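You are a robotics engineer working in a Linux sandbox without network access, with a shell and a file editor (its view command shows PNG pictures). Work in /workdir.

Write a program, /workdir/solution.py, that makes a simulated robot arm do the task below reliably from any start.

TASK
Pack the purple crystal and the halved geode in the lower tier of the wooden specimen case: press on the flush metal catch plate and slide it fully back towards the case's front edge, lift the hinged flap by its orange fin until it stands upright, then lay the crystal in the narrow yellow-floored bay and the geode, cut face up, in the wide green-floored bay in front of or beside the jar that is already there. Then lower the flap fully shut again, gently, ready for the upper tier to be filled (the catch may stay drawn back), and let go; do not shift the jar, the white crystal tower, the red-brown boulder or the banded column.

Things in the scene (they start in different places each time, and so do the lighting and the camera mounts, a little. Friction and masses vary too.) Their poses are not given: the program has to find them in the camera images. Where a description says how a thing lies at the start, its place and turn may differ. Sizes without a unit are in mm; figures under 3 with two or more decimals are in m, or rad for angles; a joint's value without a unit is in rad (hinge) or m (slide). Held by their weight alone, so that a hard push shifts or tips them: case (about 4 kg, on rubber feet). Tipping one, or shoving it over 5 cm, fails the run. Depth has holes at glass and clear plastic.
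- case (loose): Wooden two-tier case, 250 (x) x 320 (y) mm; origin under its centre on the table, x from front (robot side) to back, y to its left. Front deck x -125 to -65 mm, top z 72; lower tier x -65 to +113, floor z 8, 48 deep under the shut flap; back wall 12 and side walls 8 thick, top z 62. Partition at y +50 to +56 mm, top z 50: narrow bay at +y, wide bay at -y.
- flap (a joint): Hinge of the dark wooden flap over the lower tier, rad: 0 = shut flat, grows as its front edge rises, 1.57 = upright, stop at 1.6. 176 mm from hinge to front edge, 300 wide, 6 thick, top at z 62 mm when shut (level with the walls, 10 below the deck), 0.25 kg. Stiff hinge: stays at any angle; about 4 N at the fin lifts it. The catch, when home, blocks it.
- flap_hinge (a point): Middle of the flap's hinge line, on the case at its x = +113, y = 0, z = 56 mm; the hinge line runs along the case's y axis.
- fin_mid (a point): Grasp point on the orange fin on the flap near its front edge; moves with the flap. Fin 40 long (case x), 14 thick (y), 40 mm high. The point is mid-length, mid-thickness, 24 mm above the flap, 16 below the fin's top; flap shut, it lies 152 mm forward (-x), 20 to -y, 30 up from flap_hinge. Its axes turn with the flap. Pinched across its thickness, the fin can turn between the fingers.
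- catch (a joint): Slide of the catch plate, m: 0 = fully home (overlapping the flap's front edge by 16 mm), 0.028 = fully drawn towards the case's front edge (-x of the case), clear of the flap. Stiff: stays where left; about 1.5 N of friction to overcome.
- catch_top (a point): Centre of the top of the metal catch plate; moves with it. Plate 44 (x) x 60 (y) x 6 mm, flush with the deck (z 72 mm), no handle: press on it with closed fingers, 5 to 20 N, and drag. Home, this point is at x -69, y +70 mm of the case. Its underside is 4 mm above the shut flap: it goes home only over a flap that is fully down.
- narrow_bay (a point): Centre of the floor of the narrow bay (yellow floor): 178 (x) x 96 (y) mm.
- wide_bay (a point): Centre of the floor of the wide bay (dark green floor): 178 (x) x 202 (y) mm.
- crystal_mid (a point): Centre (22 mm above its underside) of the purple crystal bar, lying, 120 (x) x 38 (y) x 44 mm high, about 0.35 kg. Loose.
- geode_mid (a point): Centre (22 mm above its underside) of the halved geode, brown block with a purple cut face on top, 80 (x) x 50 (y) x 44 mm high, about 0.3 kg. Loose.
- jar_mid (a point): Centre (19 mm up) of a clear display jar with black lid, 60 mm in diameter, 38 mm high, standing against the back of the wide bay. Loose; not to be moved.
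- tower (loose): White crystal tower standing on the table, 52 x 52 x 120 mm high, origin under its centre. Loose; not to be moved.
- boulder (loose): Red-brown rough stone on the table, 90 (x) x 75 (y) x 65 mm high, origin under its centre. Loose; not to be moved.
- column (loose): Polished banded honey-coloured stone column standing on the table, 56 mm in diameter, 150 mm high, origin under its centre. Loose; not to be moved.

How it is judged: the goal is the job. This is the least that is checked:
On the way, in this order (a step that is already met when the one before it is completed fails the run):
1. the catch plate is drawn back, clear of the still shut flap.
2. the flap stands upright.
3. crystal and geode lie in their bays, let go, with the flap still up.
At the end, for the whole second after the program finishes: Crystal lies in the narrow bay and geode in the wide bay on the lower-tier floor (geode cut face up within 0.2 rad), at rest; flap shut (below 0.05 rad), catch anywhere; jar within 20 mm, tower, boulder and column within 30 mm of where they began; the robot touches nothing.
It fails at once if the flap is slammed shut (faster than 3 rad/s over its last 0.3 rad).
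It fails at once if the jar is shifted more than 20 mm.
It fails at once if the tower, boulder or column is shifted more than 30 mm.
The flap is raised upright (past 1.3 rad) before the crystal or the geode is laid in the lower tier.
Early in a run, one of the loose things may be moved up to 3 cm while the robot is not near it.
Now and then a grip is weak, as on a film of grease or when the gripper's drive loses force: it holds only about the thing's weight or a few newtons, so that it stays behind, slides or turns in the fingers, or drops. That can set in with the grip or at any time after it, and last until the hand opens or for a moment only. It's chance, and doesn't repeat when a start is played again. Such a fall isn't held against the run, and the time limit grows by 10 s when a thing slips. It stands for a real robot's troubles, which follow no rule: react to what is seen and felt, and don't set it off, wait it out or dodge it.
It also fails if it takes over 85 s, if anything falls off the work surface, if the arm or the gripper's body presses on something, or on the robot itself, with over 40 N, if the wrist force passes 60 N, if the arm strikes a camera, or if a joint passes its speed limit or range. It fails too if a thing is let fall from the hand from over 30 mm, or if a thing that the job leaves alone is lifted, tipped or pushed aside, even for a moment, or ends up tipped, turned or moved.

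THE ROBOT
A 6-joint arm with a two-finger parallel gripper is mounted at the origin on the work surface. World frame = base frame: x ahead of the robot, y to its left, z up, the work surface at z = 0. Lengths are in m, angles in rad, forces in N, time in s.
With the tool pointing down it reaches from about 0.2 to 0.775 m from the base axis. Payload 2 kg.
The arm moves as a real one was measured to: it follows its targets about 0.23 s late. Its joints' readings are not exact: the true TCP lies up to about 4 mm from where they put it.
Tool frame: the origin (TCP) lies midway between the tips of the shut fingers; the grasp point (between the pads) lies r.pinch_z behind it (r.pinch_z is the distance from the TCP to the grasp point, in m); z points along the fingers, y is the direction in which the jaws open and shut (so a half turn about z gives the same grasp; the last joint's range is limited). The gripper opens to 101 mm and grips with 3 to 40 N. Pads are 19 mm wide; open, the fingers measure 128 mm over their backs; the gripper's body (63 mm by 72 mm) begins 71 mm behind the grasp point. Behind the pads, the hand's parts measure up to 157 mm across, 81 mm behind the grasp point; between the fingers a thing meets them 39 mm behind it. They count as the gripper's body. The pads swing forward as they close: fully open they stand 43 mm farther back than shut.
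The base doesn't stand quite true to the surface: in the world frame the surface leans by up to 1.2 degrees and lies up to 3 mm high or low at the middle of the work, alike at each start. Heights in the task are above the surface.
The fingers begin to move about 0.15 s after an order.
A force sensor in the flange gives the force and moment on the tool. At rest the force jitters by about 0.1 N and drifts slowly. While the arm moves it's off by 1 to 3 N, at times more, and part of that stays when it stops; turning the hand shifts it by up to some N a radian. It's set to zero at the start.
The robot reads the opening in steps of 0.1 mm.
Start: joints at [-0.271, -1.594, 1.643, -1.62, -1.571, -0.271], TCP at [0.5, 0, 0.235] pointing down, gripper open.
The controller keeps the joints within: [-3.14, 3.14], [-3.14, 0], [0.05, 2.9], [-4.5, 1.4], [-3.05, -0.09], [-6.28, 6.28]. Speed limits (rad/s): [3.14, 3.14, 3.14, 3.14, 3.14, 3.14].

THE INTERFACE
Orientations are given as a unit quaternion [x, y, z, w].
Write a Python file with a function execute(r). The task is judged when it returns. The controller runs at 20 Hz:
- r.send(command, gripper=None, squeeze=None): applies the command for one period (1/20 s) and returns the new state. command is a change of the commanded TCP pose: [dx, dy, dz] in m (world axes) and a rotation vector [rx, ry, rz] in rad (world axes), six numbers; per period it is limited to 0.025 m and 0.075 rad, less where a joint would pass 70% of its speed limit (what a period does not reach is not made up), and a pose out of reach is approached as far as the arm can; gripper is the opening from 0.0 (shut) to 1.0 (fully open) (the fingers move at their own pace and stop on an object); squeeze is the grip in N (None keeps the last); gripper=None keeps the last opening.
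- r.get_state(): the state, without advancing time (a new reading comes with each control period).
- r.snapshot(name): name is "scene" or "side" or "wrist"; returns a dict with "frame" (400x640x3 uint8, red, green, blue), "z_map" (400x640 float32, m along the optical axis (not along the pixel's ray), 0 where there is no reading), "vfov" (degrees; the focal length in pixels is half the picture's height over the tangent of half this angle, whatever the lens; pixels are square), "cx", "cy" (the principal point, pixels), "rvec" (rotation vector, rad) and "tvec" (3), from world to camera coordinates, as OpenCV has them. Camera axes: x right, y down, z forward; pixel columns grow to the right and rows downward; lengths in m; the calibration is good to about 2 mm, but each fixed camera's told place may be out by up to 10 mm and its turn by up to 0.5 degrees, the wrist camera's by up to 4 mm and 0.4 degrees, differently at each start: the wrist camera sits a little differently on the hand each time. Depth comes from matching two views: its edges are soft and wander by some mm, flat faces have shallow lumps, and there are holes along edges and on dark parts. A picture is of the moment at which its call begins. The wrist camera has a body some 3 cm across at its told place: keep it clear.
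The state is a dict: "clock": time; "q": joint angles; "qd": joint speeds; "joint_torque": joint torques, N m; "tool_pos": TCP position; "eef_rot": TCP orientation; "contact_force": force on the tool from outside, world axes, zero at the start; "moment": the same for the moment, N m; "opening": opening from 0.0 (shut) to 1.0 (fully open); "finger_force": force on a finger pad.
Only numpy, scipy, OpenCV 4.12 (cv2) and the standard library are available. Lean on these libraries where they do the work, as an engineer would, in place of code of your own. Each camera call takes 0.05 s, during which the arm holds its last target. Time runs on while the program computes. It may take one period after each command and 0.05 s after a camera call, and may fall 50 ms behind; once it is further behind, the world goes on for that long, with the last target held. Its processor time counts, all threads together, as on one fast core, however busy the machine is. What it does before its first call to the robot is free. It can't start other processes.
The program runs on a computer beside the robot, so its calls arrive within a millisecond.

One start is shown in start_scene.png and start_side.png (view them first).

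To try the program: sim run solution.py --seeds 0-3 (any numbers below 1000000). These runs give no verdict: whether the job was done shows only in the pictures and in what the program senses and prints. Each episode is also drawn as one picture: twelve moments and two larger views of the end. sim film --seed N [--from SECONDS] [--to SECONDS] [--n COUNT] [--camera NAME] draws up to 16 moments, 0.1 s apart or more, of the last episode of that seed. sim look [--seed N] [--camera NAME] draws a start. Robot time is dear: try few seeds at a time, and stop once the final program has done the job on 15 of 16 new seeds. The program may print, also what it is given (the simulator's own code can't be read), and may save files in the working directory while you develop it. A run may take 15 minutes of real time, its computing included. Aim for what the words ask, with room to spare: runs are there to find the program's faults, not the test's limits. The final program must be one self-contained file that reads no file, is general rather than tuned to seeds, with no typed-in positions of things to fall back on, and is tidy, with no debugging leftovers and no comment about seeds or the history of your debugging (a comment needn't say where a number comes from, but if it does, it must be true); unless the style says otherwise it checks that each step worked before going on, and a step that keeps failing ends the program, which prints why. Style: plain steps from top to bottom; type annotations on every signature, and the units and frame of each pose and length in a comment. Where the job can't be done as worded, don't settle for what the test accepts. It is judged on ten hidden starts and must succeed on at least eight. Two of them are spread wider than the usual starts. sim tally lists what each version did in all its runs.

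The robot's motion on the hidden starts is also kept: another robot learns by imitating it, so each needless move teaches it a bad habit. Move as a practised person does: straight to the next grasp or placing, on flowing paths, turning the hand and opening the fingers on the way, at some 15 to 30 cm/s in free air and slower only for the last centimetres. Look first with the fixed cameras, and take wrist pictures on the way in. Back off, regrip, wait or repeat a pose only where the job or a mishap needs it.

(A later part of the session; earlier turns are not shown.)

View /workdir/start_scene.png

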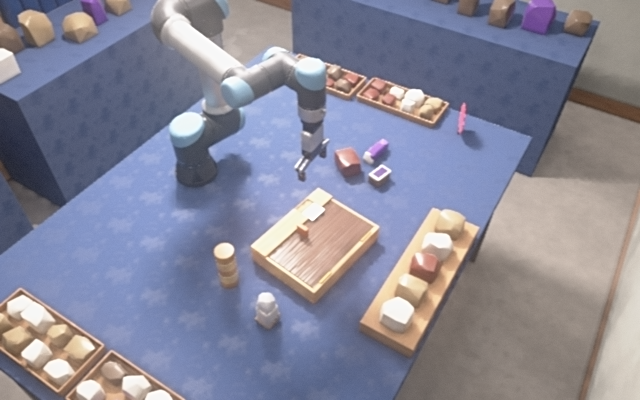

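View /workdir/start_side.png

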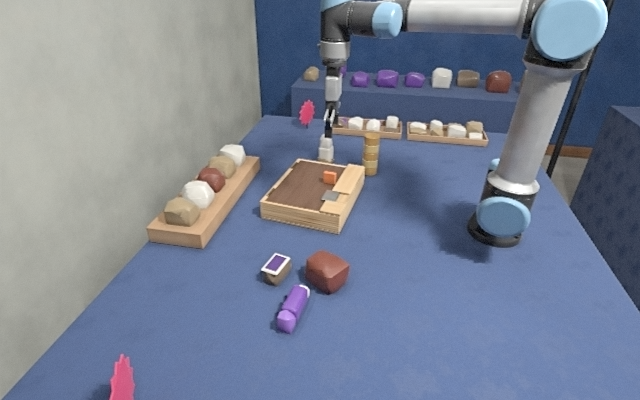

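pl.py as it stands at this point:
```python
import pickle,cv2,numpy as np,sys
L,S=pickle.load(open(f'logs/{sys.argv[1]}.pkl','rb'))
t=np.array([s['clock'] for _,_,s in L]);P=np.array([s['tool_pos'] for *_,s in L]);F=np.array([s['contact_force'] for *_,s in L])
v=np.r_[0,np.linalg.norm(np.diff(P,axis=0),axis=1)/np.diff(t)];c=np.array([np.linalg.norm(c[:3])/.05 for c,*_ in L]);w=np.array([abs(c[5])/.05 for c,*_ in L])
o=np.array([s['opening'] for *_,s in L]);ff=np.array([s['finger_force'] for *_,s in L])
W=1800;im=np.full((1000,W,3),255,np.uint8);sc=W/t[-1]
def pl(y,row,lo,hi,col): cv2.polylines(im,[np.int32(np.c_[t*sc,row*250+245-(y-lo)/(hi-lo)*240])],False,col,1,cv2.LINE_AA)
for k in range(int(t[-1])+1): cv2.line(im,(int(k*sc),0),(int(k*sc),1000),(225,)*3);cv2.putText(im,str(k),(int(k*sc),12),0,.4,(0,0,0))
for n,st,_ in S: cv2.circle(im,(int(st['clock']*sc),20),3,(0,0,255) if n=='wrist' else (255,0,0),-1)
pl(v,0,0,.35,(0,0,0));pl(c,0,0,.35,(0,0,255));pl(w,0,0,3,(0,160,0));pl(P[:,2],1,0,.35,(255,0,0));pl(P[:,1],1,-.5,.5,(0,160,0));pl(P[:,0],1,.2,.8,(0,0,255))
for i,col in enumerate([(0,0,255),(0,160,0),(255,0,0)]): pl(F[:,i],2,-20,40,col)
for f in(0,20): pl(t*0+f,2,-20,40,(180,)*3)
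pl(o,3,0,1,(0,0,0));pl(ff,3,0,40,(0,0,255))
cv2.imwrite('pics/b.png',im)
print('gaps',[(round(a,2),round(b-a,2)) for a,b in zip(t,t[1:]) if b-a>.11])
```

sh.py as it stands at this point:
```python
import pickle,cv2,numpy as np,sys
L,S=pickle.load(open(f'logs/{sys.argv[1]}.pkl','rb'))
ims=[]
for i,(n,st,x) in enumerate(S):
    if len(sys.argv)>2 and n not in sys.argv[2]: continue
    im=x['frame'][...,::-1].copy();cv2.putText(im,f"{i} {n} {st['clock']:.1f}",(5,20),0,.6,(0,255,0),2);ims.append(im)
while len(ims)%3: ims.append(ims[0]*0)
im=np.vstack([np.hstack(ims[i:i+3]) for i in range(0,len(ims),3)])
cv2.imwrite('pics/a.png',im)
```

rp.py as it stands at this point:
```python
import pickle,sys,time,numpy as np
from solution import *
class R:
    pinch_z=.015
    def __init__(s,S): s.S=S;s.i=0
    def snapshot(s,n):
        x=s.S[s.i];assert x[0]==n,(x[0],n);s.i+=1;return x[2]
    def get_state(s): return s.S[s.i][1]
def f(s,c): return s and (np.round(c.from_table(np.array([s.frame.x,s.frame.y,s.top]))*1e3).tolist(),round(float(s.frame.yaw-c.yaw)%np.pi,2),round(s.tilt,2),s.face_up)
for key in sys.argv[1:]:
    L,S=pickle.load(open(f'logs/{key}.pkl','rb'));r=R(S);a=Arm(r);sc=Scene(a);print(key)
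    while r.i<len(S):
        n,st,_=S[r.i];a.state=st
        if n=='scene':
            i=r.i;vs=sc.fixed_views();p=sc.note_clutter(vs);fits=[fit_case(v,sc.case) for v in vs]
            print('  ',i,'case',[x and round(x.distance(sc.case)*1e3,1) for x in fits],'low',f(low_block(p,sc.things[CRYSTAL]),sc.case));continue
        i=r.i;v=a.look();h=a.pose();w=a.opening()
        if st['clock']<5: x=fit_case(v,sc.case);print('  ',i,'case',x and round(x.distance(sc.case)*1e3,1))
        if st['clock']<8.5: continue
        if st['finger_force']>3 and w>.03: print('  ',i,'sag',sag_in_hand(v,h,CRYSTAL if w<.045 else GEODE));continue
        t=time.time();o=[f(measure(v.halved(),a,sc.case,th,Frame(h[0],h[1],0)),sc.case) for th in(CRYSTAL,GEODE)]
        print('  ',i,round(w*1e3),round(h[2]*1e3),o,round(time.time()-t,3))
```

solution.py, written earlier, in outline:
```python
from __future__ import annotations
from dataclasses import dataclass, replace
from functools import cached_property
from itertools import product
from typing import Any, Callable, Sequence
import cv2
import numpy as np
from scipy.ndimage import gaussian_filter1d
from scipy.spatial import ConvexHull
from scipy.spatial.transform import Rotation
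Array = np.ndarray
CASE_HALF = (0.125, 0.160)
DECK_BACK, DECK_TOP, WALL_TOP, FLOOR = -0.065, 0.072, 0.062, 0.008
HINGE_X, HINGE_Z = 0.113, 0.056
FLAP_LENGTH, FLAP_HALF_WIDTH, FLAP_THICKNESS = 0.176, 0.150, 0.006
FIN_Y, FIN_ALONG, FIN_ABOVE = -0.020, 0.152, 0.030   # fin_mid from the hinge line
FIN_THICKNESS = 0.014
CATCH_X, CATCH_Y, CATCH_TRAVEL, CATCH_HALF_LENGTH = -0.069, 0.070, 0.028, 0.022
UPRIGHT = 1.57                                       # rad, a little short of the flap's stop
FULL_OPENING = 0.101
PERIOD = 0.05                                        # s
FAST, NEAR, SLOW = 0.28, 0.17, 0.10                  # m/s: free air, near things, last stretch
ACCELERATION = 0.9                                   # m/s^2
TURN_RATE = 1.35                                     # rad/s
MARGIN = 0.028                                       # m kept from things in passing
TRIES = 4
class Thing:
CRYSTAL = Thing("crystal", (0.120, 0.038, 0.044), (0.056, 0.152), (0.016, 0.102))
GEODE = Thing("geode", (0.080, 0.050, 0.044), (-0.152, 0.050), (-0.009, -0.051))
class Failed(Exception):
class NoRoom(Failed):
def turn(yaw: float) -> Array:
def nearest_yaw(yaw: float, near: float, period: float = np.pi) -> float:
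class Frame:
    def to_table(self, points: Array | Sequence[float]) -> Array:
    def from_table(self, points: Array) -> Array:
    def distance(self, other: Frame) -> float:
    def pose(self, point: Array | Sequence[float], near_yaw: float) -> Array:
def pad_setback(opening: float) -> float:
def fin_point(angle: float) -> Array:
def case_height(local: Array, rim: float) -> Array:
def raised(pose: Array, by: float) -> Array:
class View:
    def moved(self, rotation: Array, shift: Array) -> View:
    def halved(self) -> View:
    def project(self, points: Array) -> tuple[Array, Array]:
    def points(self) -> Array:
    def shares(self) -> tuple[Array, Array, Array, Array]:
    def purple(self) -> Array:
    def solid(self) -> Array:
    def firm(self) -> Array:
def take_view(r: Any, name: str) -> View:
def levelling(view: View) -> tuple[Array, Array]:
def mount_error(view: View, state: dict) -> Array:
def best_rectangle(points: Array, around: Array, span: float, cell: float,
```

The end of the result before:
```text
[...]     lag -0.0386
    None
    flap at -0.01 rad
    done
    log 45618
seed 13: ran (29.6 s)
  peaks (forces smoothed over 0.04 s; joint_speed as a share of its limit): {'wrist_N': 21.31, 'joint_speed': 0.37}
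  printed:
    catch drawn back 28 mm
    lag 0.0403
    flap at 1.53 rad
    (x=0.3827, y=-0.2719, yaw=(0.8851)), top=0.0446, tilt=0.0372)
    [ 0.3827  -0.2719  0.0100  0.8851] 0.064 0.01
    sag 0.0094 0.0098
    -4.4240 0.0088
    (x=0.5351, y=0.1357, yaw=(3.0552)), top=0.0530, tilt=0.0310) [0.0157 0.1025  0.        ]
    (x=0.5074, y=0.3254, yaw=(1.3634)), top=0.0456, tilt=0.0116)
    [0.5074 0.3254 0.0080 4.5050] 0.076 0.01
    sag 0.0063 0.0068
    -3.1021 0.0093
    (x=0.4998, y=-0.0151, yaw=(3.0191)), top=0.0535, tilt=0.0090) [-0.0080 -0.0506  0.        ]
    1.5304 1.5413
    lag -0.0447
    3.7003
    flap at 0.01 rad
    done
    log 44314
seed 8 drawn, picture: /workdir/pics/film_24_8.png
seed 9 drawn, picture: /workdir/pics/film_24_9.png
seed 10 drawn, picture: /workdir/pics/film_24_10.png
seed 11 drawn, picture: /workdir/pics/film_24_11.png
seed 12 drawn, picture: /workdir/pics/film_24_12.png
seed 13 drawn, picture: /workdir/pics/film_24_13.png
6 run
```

```bash
cd /workdir; python3 - <<'E'
import pickle,numpy as np
np.set_printoptions(precision=3,suppress=True)
for k in('44101','42500'):
    L,S=pickle.load(open(f'logs/{k}.pkl','rb'));print(k)
    i=next(i for i,(c,g,s) in enumerate(L) if s['clock']>9 and g==0)
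    for c,g,s in L[i+5:i+26]: print(round(s['clock'],2),round(g,2),s['tool_pos'],round(s['opening']*101,1),round(s['finger_force'],1),s['contact_force'].round(1))
E
python3 pl.py 44101; python3 sh.py 44101
```

View /workdir/pics/b.png

View /workdir/pics/a.png

```text
44101
11.7 0.0 [0.54  0.404 0.009] 46.3 0.0 [-1.2  4.3  0.2]
11.75 0.0 [0.54  0.404 0.008] 39.9 0.0 [-1.1  4.6  0.2]
11.8 0.0 [0.54  0.404 0.009] 37.7 22.2 [-1.2  4.6  4.3]
11.85 0.0 [0.54  0.404 0.009] 37.7 22.1 [-1.6  4.3  4.2]
11.9 0.0 [0.54  0.404 0.009] 37.7 22.1 [-2.1  4.   4.5]
11.95 0.0 [0.54  0.404 0.009] 37.7 21.9 [-0.6  4.6  1.2]
12.0 0.0 [0.54  0.404 0.009] 37.6 21.1 [-1.   4.9 -1.9]
12.05 0.0 [0.54  0.404 0.01 ] 37.6 20.8 [-0.5  4.3 -3.1]
12.1 0.0 [0.54  0.404 0.012] 37.6 20.8 [-0.9  5.4 -2.9]
12.15 0.0 [0.54  0.404 0.015] 37.5 20.8 [-2.3  5.7 -2.5]
12.2 0.0 [0.54  0.404 0.02 ] 37.5 20.8 [-2.4  4.8 -2.4]
12.25 0.0 [0.54  0.404 0.026] 37.3 20.8 [-1.8  3.6 -1.7]
12.3 0.0 [0.54  0.404 0.033] 36.9 20.7 [-2.2  5.  -1.6]
12.35 0.0 [0.54  0.405 0.04 ] 32.3 0.0 [-1.3  6.3  0.5]
12.4 0.0 [0.54  0.405 0.048] 22.4 0.0 [-0.4  3.4 -0.6]
12.45 0.5 [0.54  0.405 0.056] 12.4 0.0 [-0.5  3.7  0.9]
12.5 0.5 [0.541 0.405 0.064] 2.2 0.0 [-0.7  4.6  0.7]
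12.55 0.5 [0.541 0.405 0.07 ] 0.0 0.0 [-1.4  5.3 -0.3]
12.6 0.5 [0.541 0.405 0.074] 5.1 0.0 [-1.7  4.2 -0.2]
12.65 0.5 [0.541 0.405 0.078] 11.4 0.0 [-2.   4.6  0.4]
12.7 0.5 [0.54  0.405 0.08 ] 17.8 0.0 [-1.   4.8 -0.1]
42500
11.45 0.0 [0.524 0.417 0.008] 46.3 0.0 [1.8 0.8 0.2]
11.5 0.0 [0.524 0.417 0.007] 39.9 0.0 [1.6 1.  0.2]
11.55 0.0 [0.524 0.417 0.008] 37.9 21.2 [0.4 0.4 5. ]
11.6 0.0 [0.524 0.417 0.008] 37.9 21.2 [0.5 0.2 5.2]
11.65 0.0 [0.524 0.417 0.008] 37.9 21.2 [ 0.1 -0.2  5.6]
11.7 0.0 [0.524 0.417 0.008] 37.9 20.9 [1.4 1.  1.9]
11.75 0.0 [0.524 0.417 0.008] 37.6 23.8 [ 2.3  0.7 -2.5]
11.8 0.0 [0.524 0.417 0.009] 37.6 23.1 [ 2.3  0.7 -2.4]
11.85 0.0 [0.524 0.417 0.011] 37.6 21.3 [ 1.2  0.8 -2.4]
11.9 0.0 [0.524 0.416 0.014] 37.6 20.8 [ 1.5  1.1 -2.4]
11.95 0.0 [0.524 0.416 0.019] 37.5 20.8 [ 1.3  1.9 -2.3]
12.0 0.0 [0.524 0.415 0.025] 37.3 20.8 [ 1.7  2.6 -1.8]
12.05 0.0 [0.524 0.414 0.031] 37.1 20.8 [ 1.   2.5 -1.9]
12.1 0.0 [0.524 0.411 0.037] 35.6 0.0 [1.  2.7 1.4]
12.15 0.0 [0.524 0.407 0.043] 25.9 0.0 [1.7 2.7 1.8]
12.2 0.0 [0.524 0.401 0.048] 15.9 0.0 [ 2.1  1.9 -0.2]
12.25 0.5 [0.523 0.394 0.054] 5.6 0.0 [ 2.   1.8 -0.5]
12.3 0.5 [0.523 0.387 0.059] 0.1 0.0 [ 1.6  0.4 -0.1]
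12.35 0.5 [0.523 0.38  0.063] 0.0 0.0 [1.6 0.3 1.4]
12.4 0.5 [0.523 0.375 0.066] 5.1 0.0 [2.  0.7 0.9]
12.45 0.5 [0.523 0.372 0.068] 11.4 0.0 [1.  1.4 0.9]
gaps [(np.float64(7.55), np.float64(0.15)), (np.float64(13.0), np.float64(0.15)), (np.float64(19.4), np.float64(0.15)), (np.float64(26.6), np.float64(0.15))]
```

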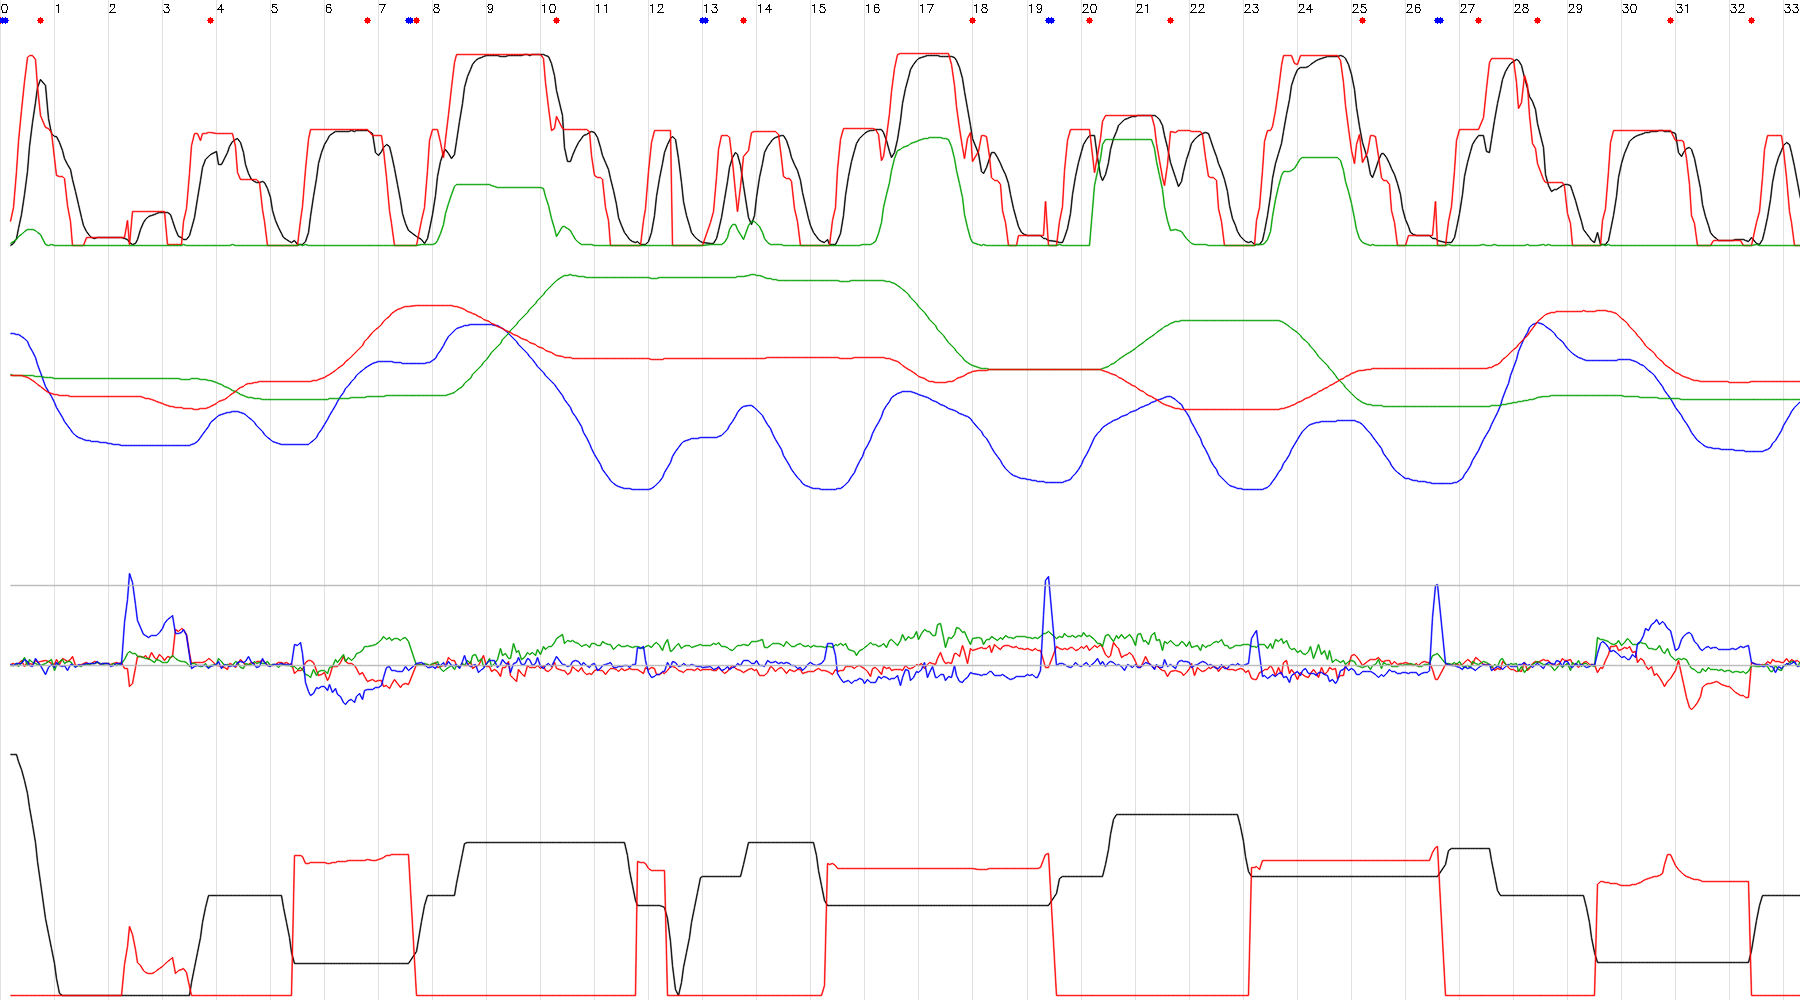

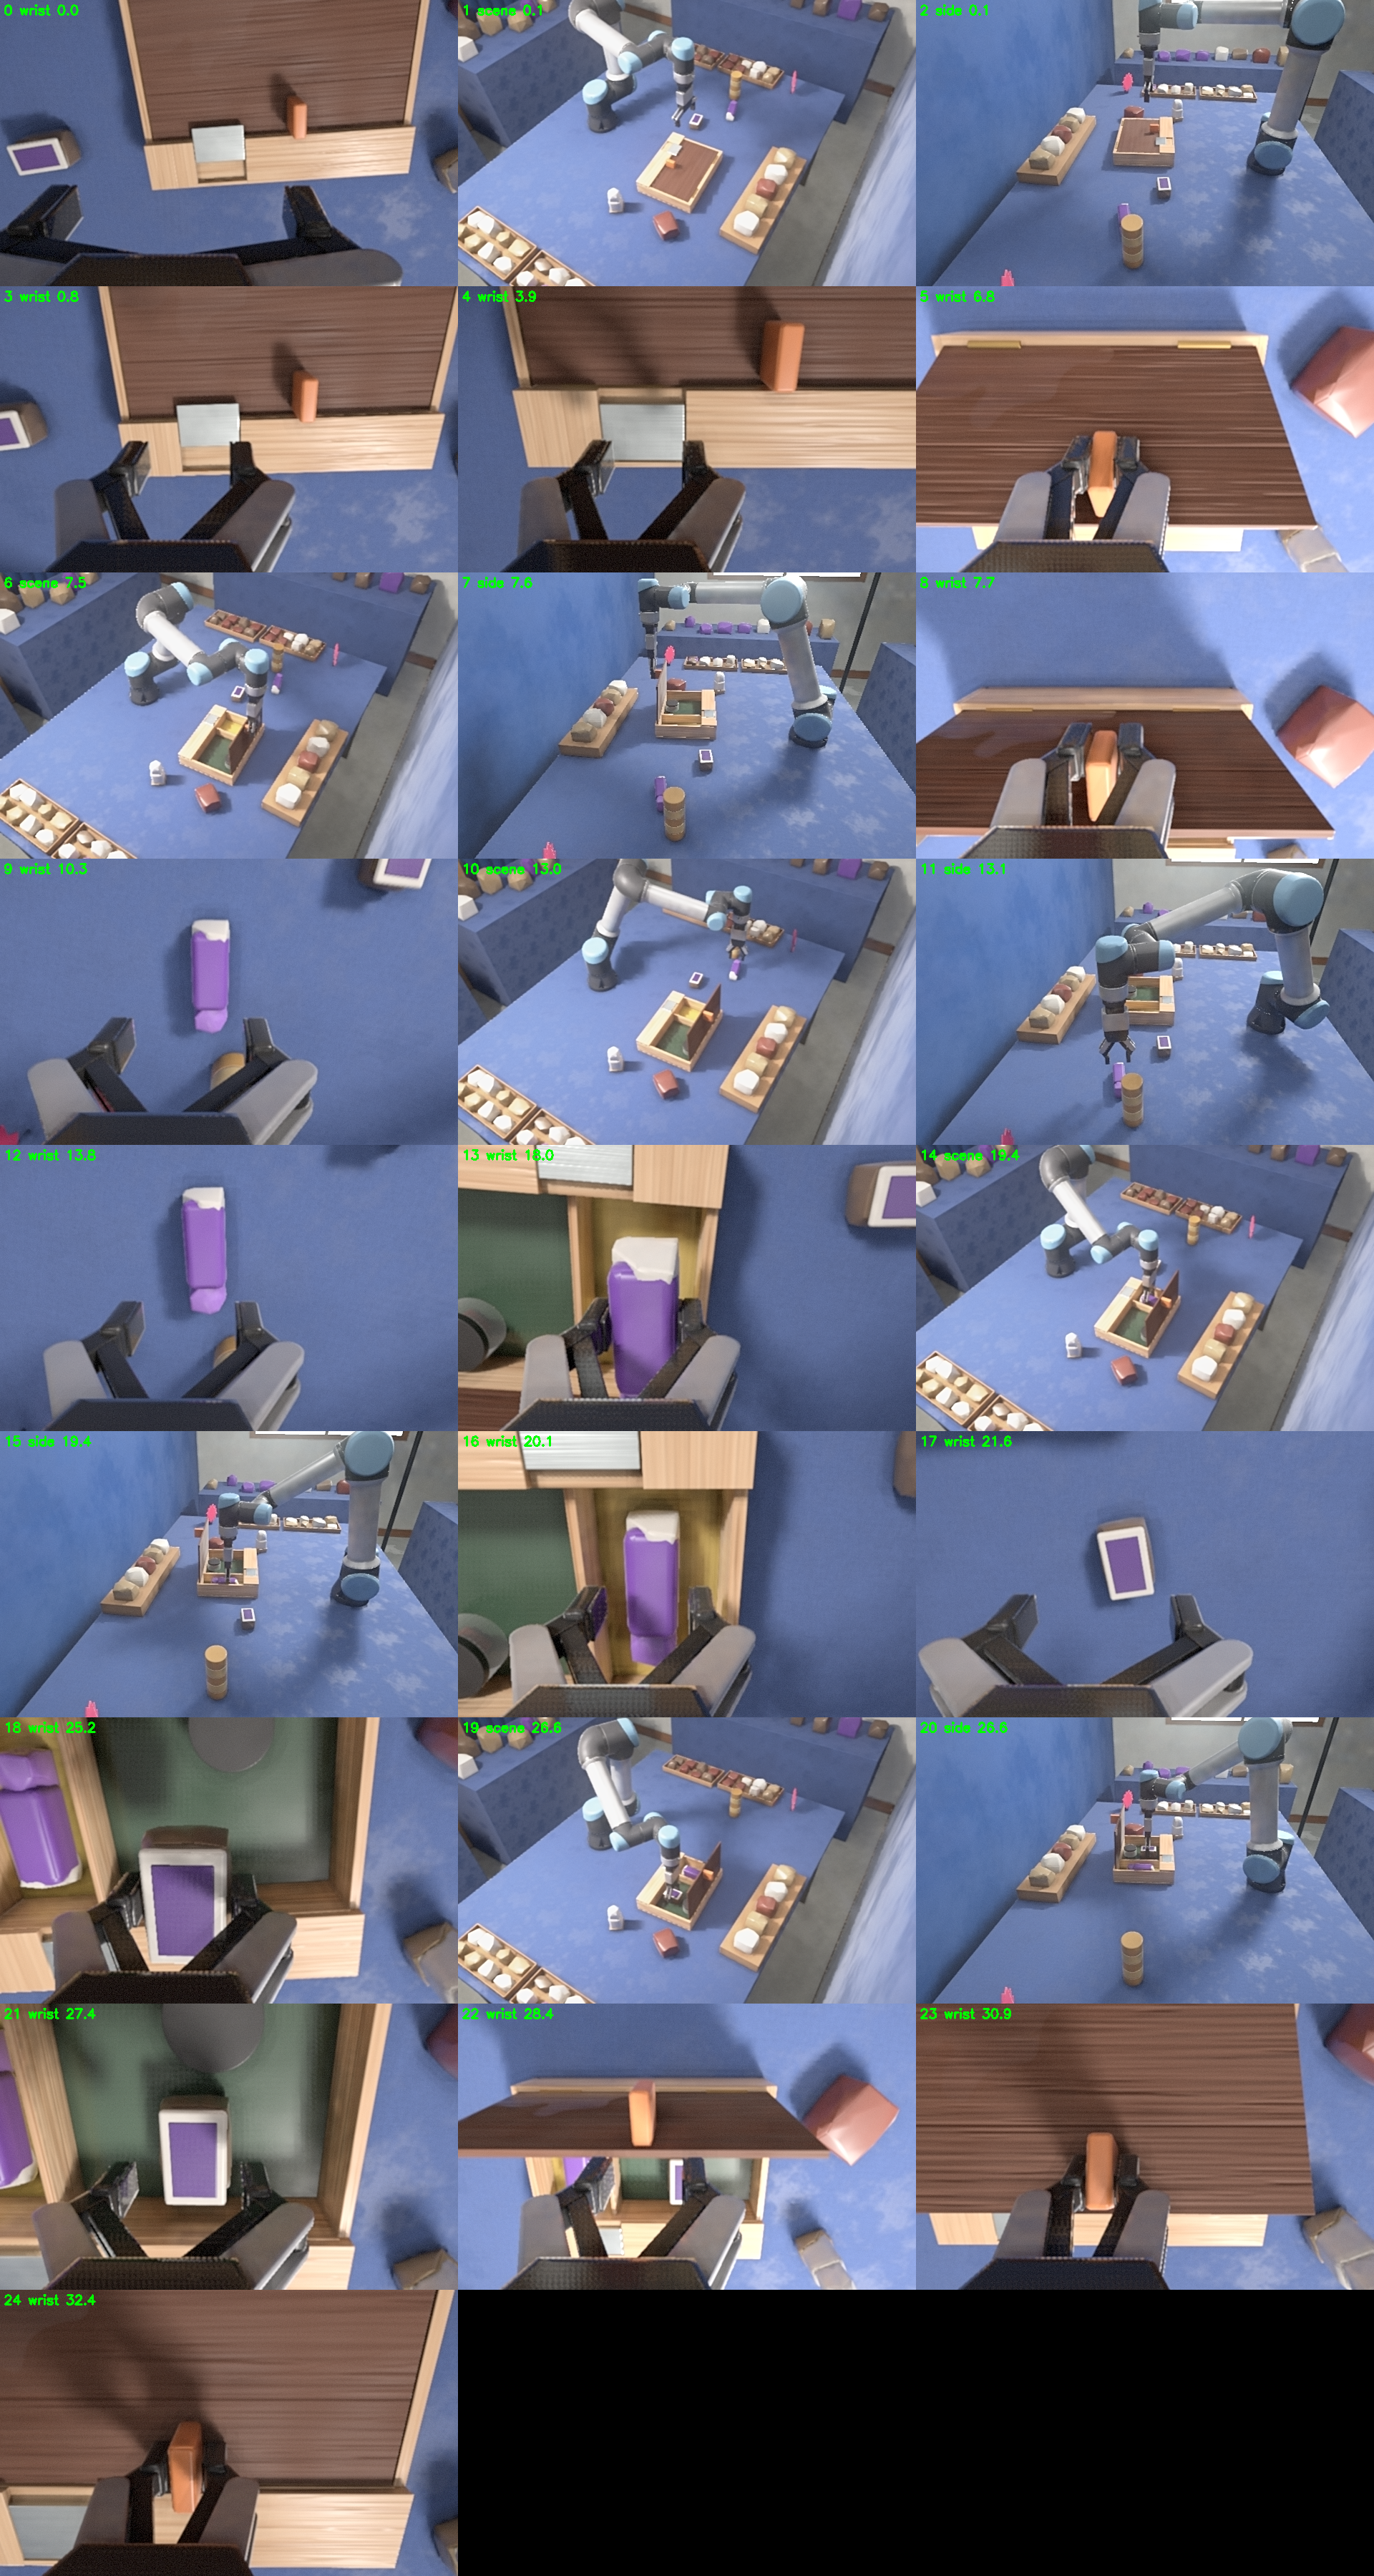

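```bash
cd /workdir; cat > fl.py <<'E'
import pickle,sys,numpy as np
from solution import *
sys.argv,keys=sys.argv[:1],sys.argv[1:]
from rp import R
np.set_printoptions(precision=1,suppress=True)
for key in keys:
    L,S=pickle.load(open(f'logs/{key}.pkl','rb'));r=R(S);a=Arm(r);sc=Scene(a);print(key)
    r.i=len(S)-1;v=a.look();p=sc.case.from_table(v.points[v.firm])
    fl=p[(abs(p[:,0]+.045)<.008)&(abs(abs(p[:,1]+.02)-.08)<.03)&(abs(p[:,1]-.07)>.04)&(p[:,2]<.08),2];dk=p[(abs(p[:,0]+.08)<.008)&(abs(p[:,1]+.09)<.04)&(abs(p[:,2]-.072)<.006),2]
    print('step',(np.median(dk)-np.median(fl))*1e3,np.median(dk),flap_angle(v,sc.case))
    t=S[-1][1]['clock']
    if key in keys[:2]:
      for c,g,s in L:
        if t-1.5<s['clock']<t: a.state=s;print(round(s['clock'],2),round(arc_angle(sc,a.pose()),3),sc.case.from_table(a.pose()[:3])*1e3,s['contact_force'])
E
python3 fl.py 44101 42500 49059 45618 47561 44314
```

```text
44101
step 9.181931614875793 0.07074100524187088 -0.006429149647074715
31.0 0.387 [-16.3 -20.3 125.2] [-1.3  1.2  3.6]
31.05 0.343 [-20.  -20.3 119.6] [1.1 1.6 4.1]
31.1 0.302 [-23.3 -20.3 114. ] [-2.3  1.4  6.4]
31.15 0.258 [-26.3 -20.4 108. ] [-4.6  1.6  7. ]
31.2 0.213 [-29.2 -20.3 101.6] [-8.2  1.4  7.8]
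31.25 0.167 [-31.8 -20.4  95. ] [-10.6  -0.1   8. ]
31.3 0.122 [-34.1 -20.3  88.4] [-11.2  -1.    7.5]
31.35 0.082 [-35.9 -20.3  82.4] [-10.5  -1.2   5.9]
31.4 0.048 [-37.3 -20.3  77.4] [-9.3 -1.8  5.2]
31.45 0.022 [-38.3 -20.3  73.4] [-7.9 -1.9  3.8]
31.5 0.002 [-39.  -20.3  70.5] [-5.7 -0.9  3.6]
31.55 -0.011 [-39.4 -20.3  68.5] [-4.8 -1.7  4.3]
31.6 -0.02 [-39.7 -20.3  67.1] [-4.6 -0.6  4.7]
31.65 -0.026 [-39.9 -20.3  66.2] [-4.6 -1.   4.1]
31.7 -0.03 [-40.  -20.3  65.6] [-4.3 -1.1  4.4]
31.75 -0.033 [-40.1 -20.3  65.2] [-4.2 -1.1  4.3]
31.8 -0.035 [-40.2 -20.3  64.8] [-4.4 -1.4  3.8]
31.85 -0.037 [-40.2 -20.3  64.5] [-4.9 -1.2  4. ]
31.9 -0.039 [-40.3 -20.3  64.2] [-5.1 -1.6  4. ]
31.95 -0.042 [-40.3 -20.3  63.8] [-5.3 -1.3  3.9]
32.0 -0.044 [-40.4 -20.3  63.5] [-5.4 -1.5  3.8]
32.05 -0.046 [-40.4 -20.3  63.1] [-6.1 -1.8  4.1]
32.1 -0.049 [-40.5 -20.3  62.7] [-6.8 -1.6  3.9]
32.15 -0.051 [-40.5 -20.3  62.4] [-7.2 -1.7  4.1]
32.2 -0.053 [-40.6 -20.3  62. ] [-7.6 -1.9  4.7]
32.25 -0.056 [-40.6 -20.3  61.6] [-7.6 -1.7  4.5]
32.3 -0.058 [-40.7 -20.3  61.3] [-8.  -2.1  4.6]
32.35 -0.06 [-40.7 -20.3  61. ] [-8.1 -1.7  4.8]
42500
step 10.112937539815903 0.07171880453824997 0.008192219581042541
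29.05 0.492 [ -6.7 -19.2 138.4] [-5.1 11.4 10.6]
29.15 0.386 [-16.5 -19.1 125.2] [-1.5 11.6  5.6]
29.2 0.343 [-20.2 -19.1 119.6] [-0. 11.  6.]
29.25 0.301 [-23.4 -19.1 114. ] [-1.9 10.5  7.2]
29.3 0.258 [-26.4 -19.1 107.9] [-4.2 12.5  7.1]
29.35 0.212 [-29.3 -19.1 101.5] [-7.4 12.2  7.4]
29.4 0.166 [-31.9 -19.1  94.7] [-8.9 11.8  7.4]
29.45 0.12 [-34.1 -19.1  88.1] [-8.5 12.6  6.8]
29.5 0.08 [-35.9 -19.   82.1] [-8.5 12.1  6.3]
29.55 0.046 [-37.3 -19.   77. ] [-6.8 11.9  5.8]
29.6 0.019 [-38.3 -19.   73. ] [-5.  11.6  4.2]
29.65 -0.0 [-39.  -19.   70.1] [-3.7 12.5  4. ]
29.7 -0.014 [-39.4 -19.   68. ] [-2.9 11.8  3.7]
29.75 -0.023 [-39.7 -19.   66.7] [-2.2 12.2  3.7]
29.8 -0.029 [-39.9 -19.   65.8] [-1.4 12.6  3.8]
29.85 -0.033 [-40.  -19.   65.1] [-1.  12.2  4. ]
29.9 -0.036 [-40.1 -19.   64.7] [-0.9 12.   4.3]
29.95 -0.037 [-40.1 -19.   64.4] [-1.3 12.   4.3]
30.0 -0.039 [-40.2 -19.   64.2] [-1.2 12.2  4.2]
30.05 -0.041 [-40.2 -19.   63.9] [-1.7 12.   4.4]
30.1 -0.043 [-40.3 -19.   63.6] [-2.2 12.1  4. ]
30.15 -0.045 [-40.3 -19.   63.3] [-2.7 11.9  4.2]
30.2 -0.047 [-40.4 -19.   63. ] [-3.2 12.   4.5]
30.25 -0.049 [-40.4 -19.   62.7] [-5.7 12.3 11.4]
30.3 -0.05 [-40.3 -19.   62.5] [-9.3 12.8 18.1]
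30.35 -0.05 [-40.3 -19.   62.5] [-10.4  12.7  20.2]
30.4 -0.05 [-40.3 -19.   62.5] [-8.5 12.4 15.8]
30.45 -0.049 [-40.3 -19.   62.6] [-7.2 12.4 13.1]
49059
step 9.480129927396774 0.07153184711933136 -0.011503957784937104
45618
step 9.623825550079346 0.07161953300237656 -0.010037740068492992
47561
step 10.357461869716644 0.07254301756620407 -0.00017816559392087178
44314
step 10.380949825048447 0.07331070676445961 0.009167619117741273
```

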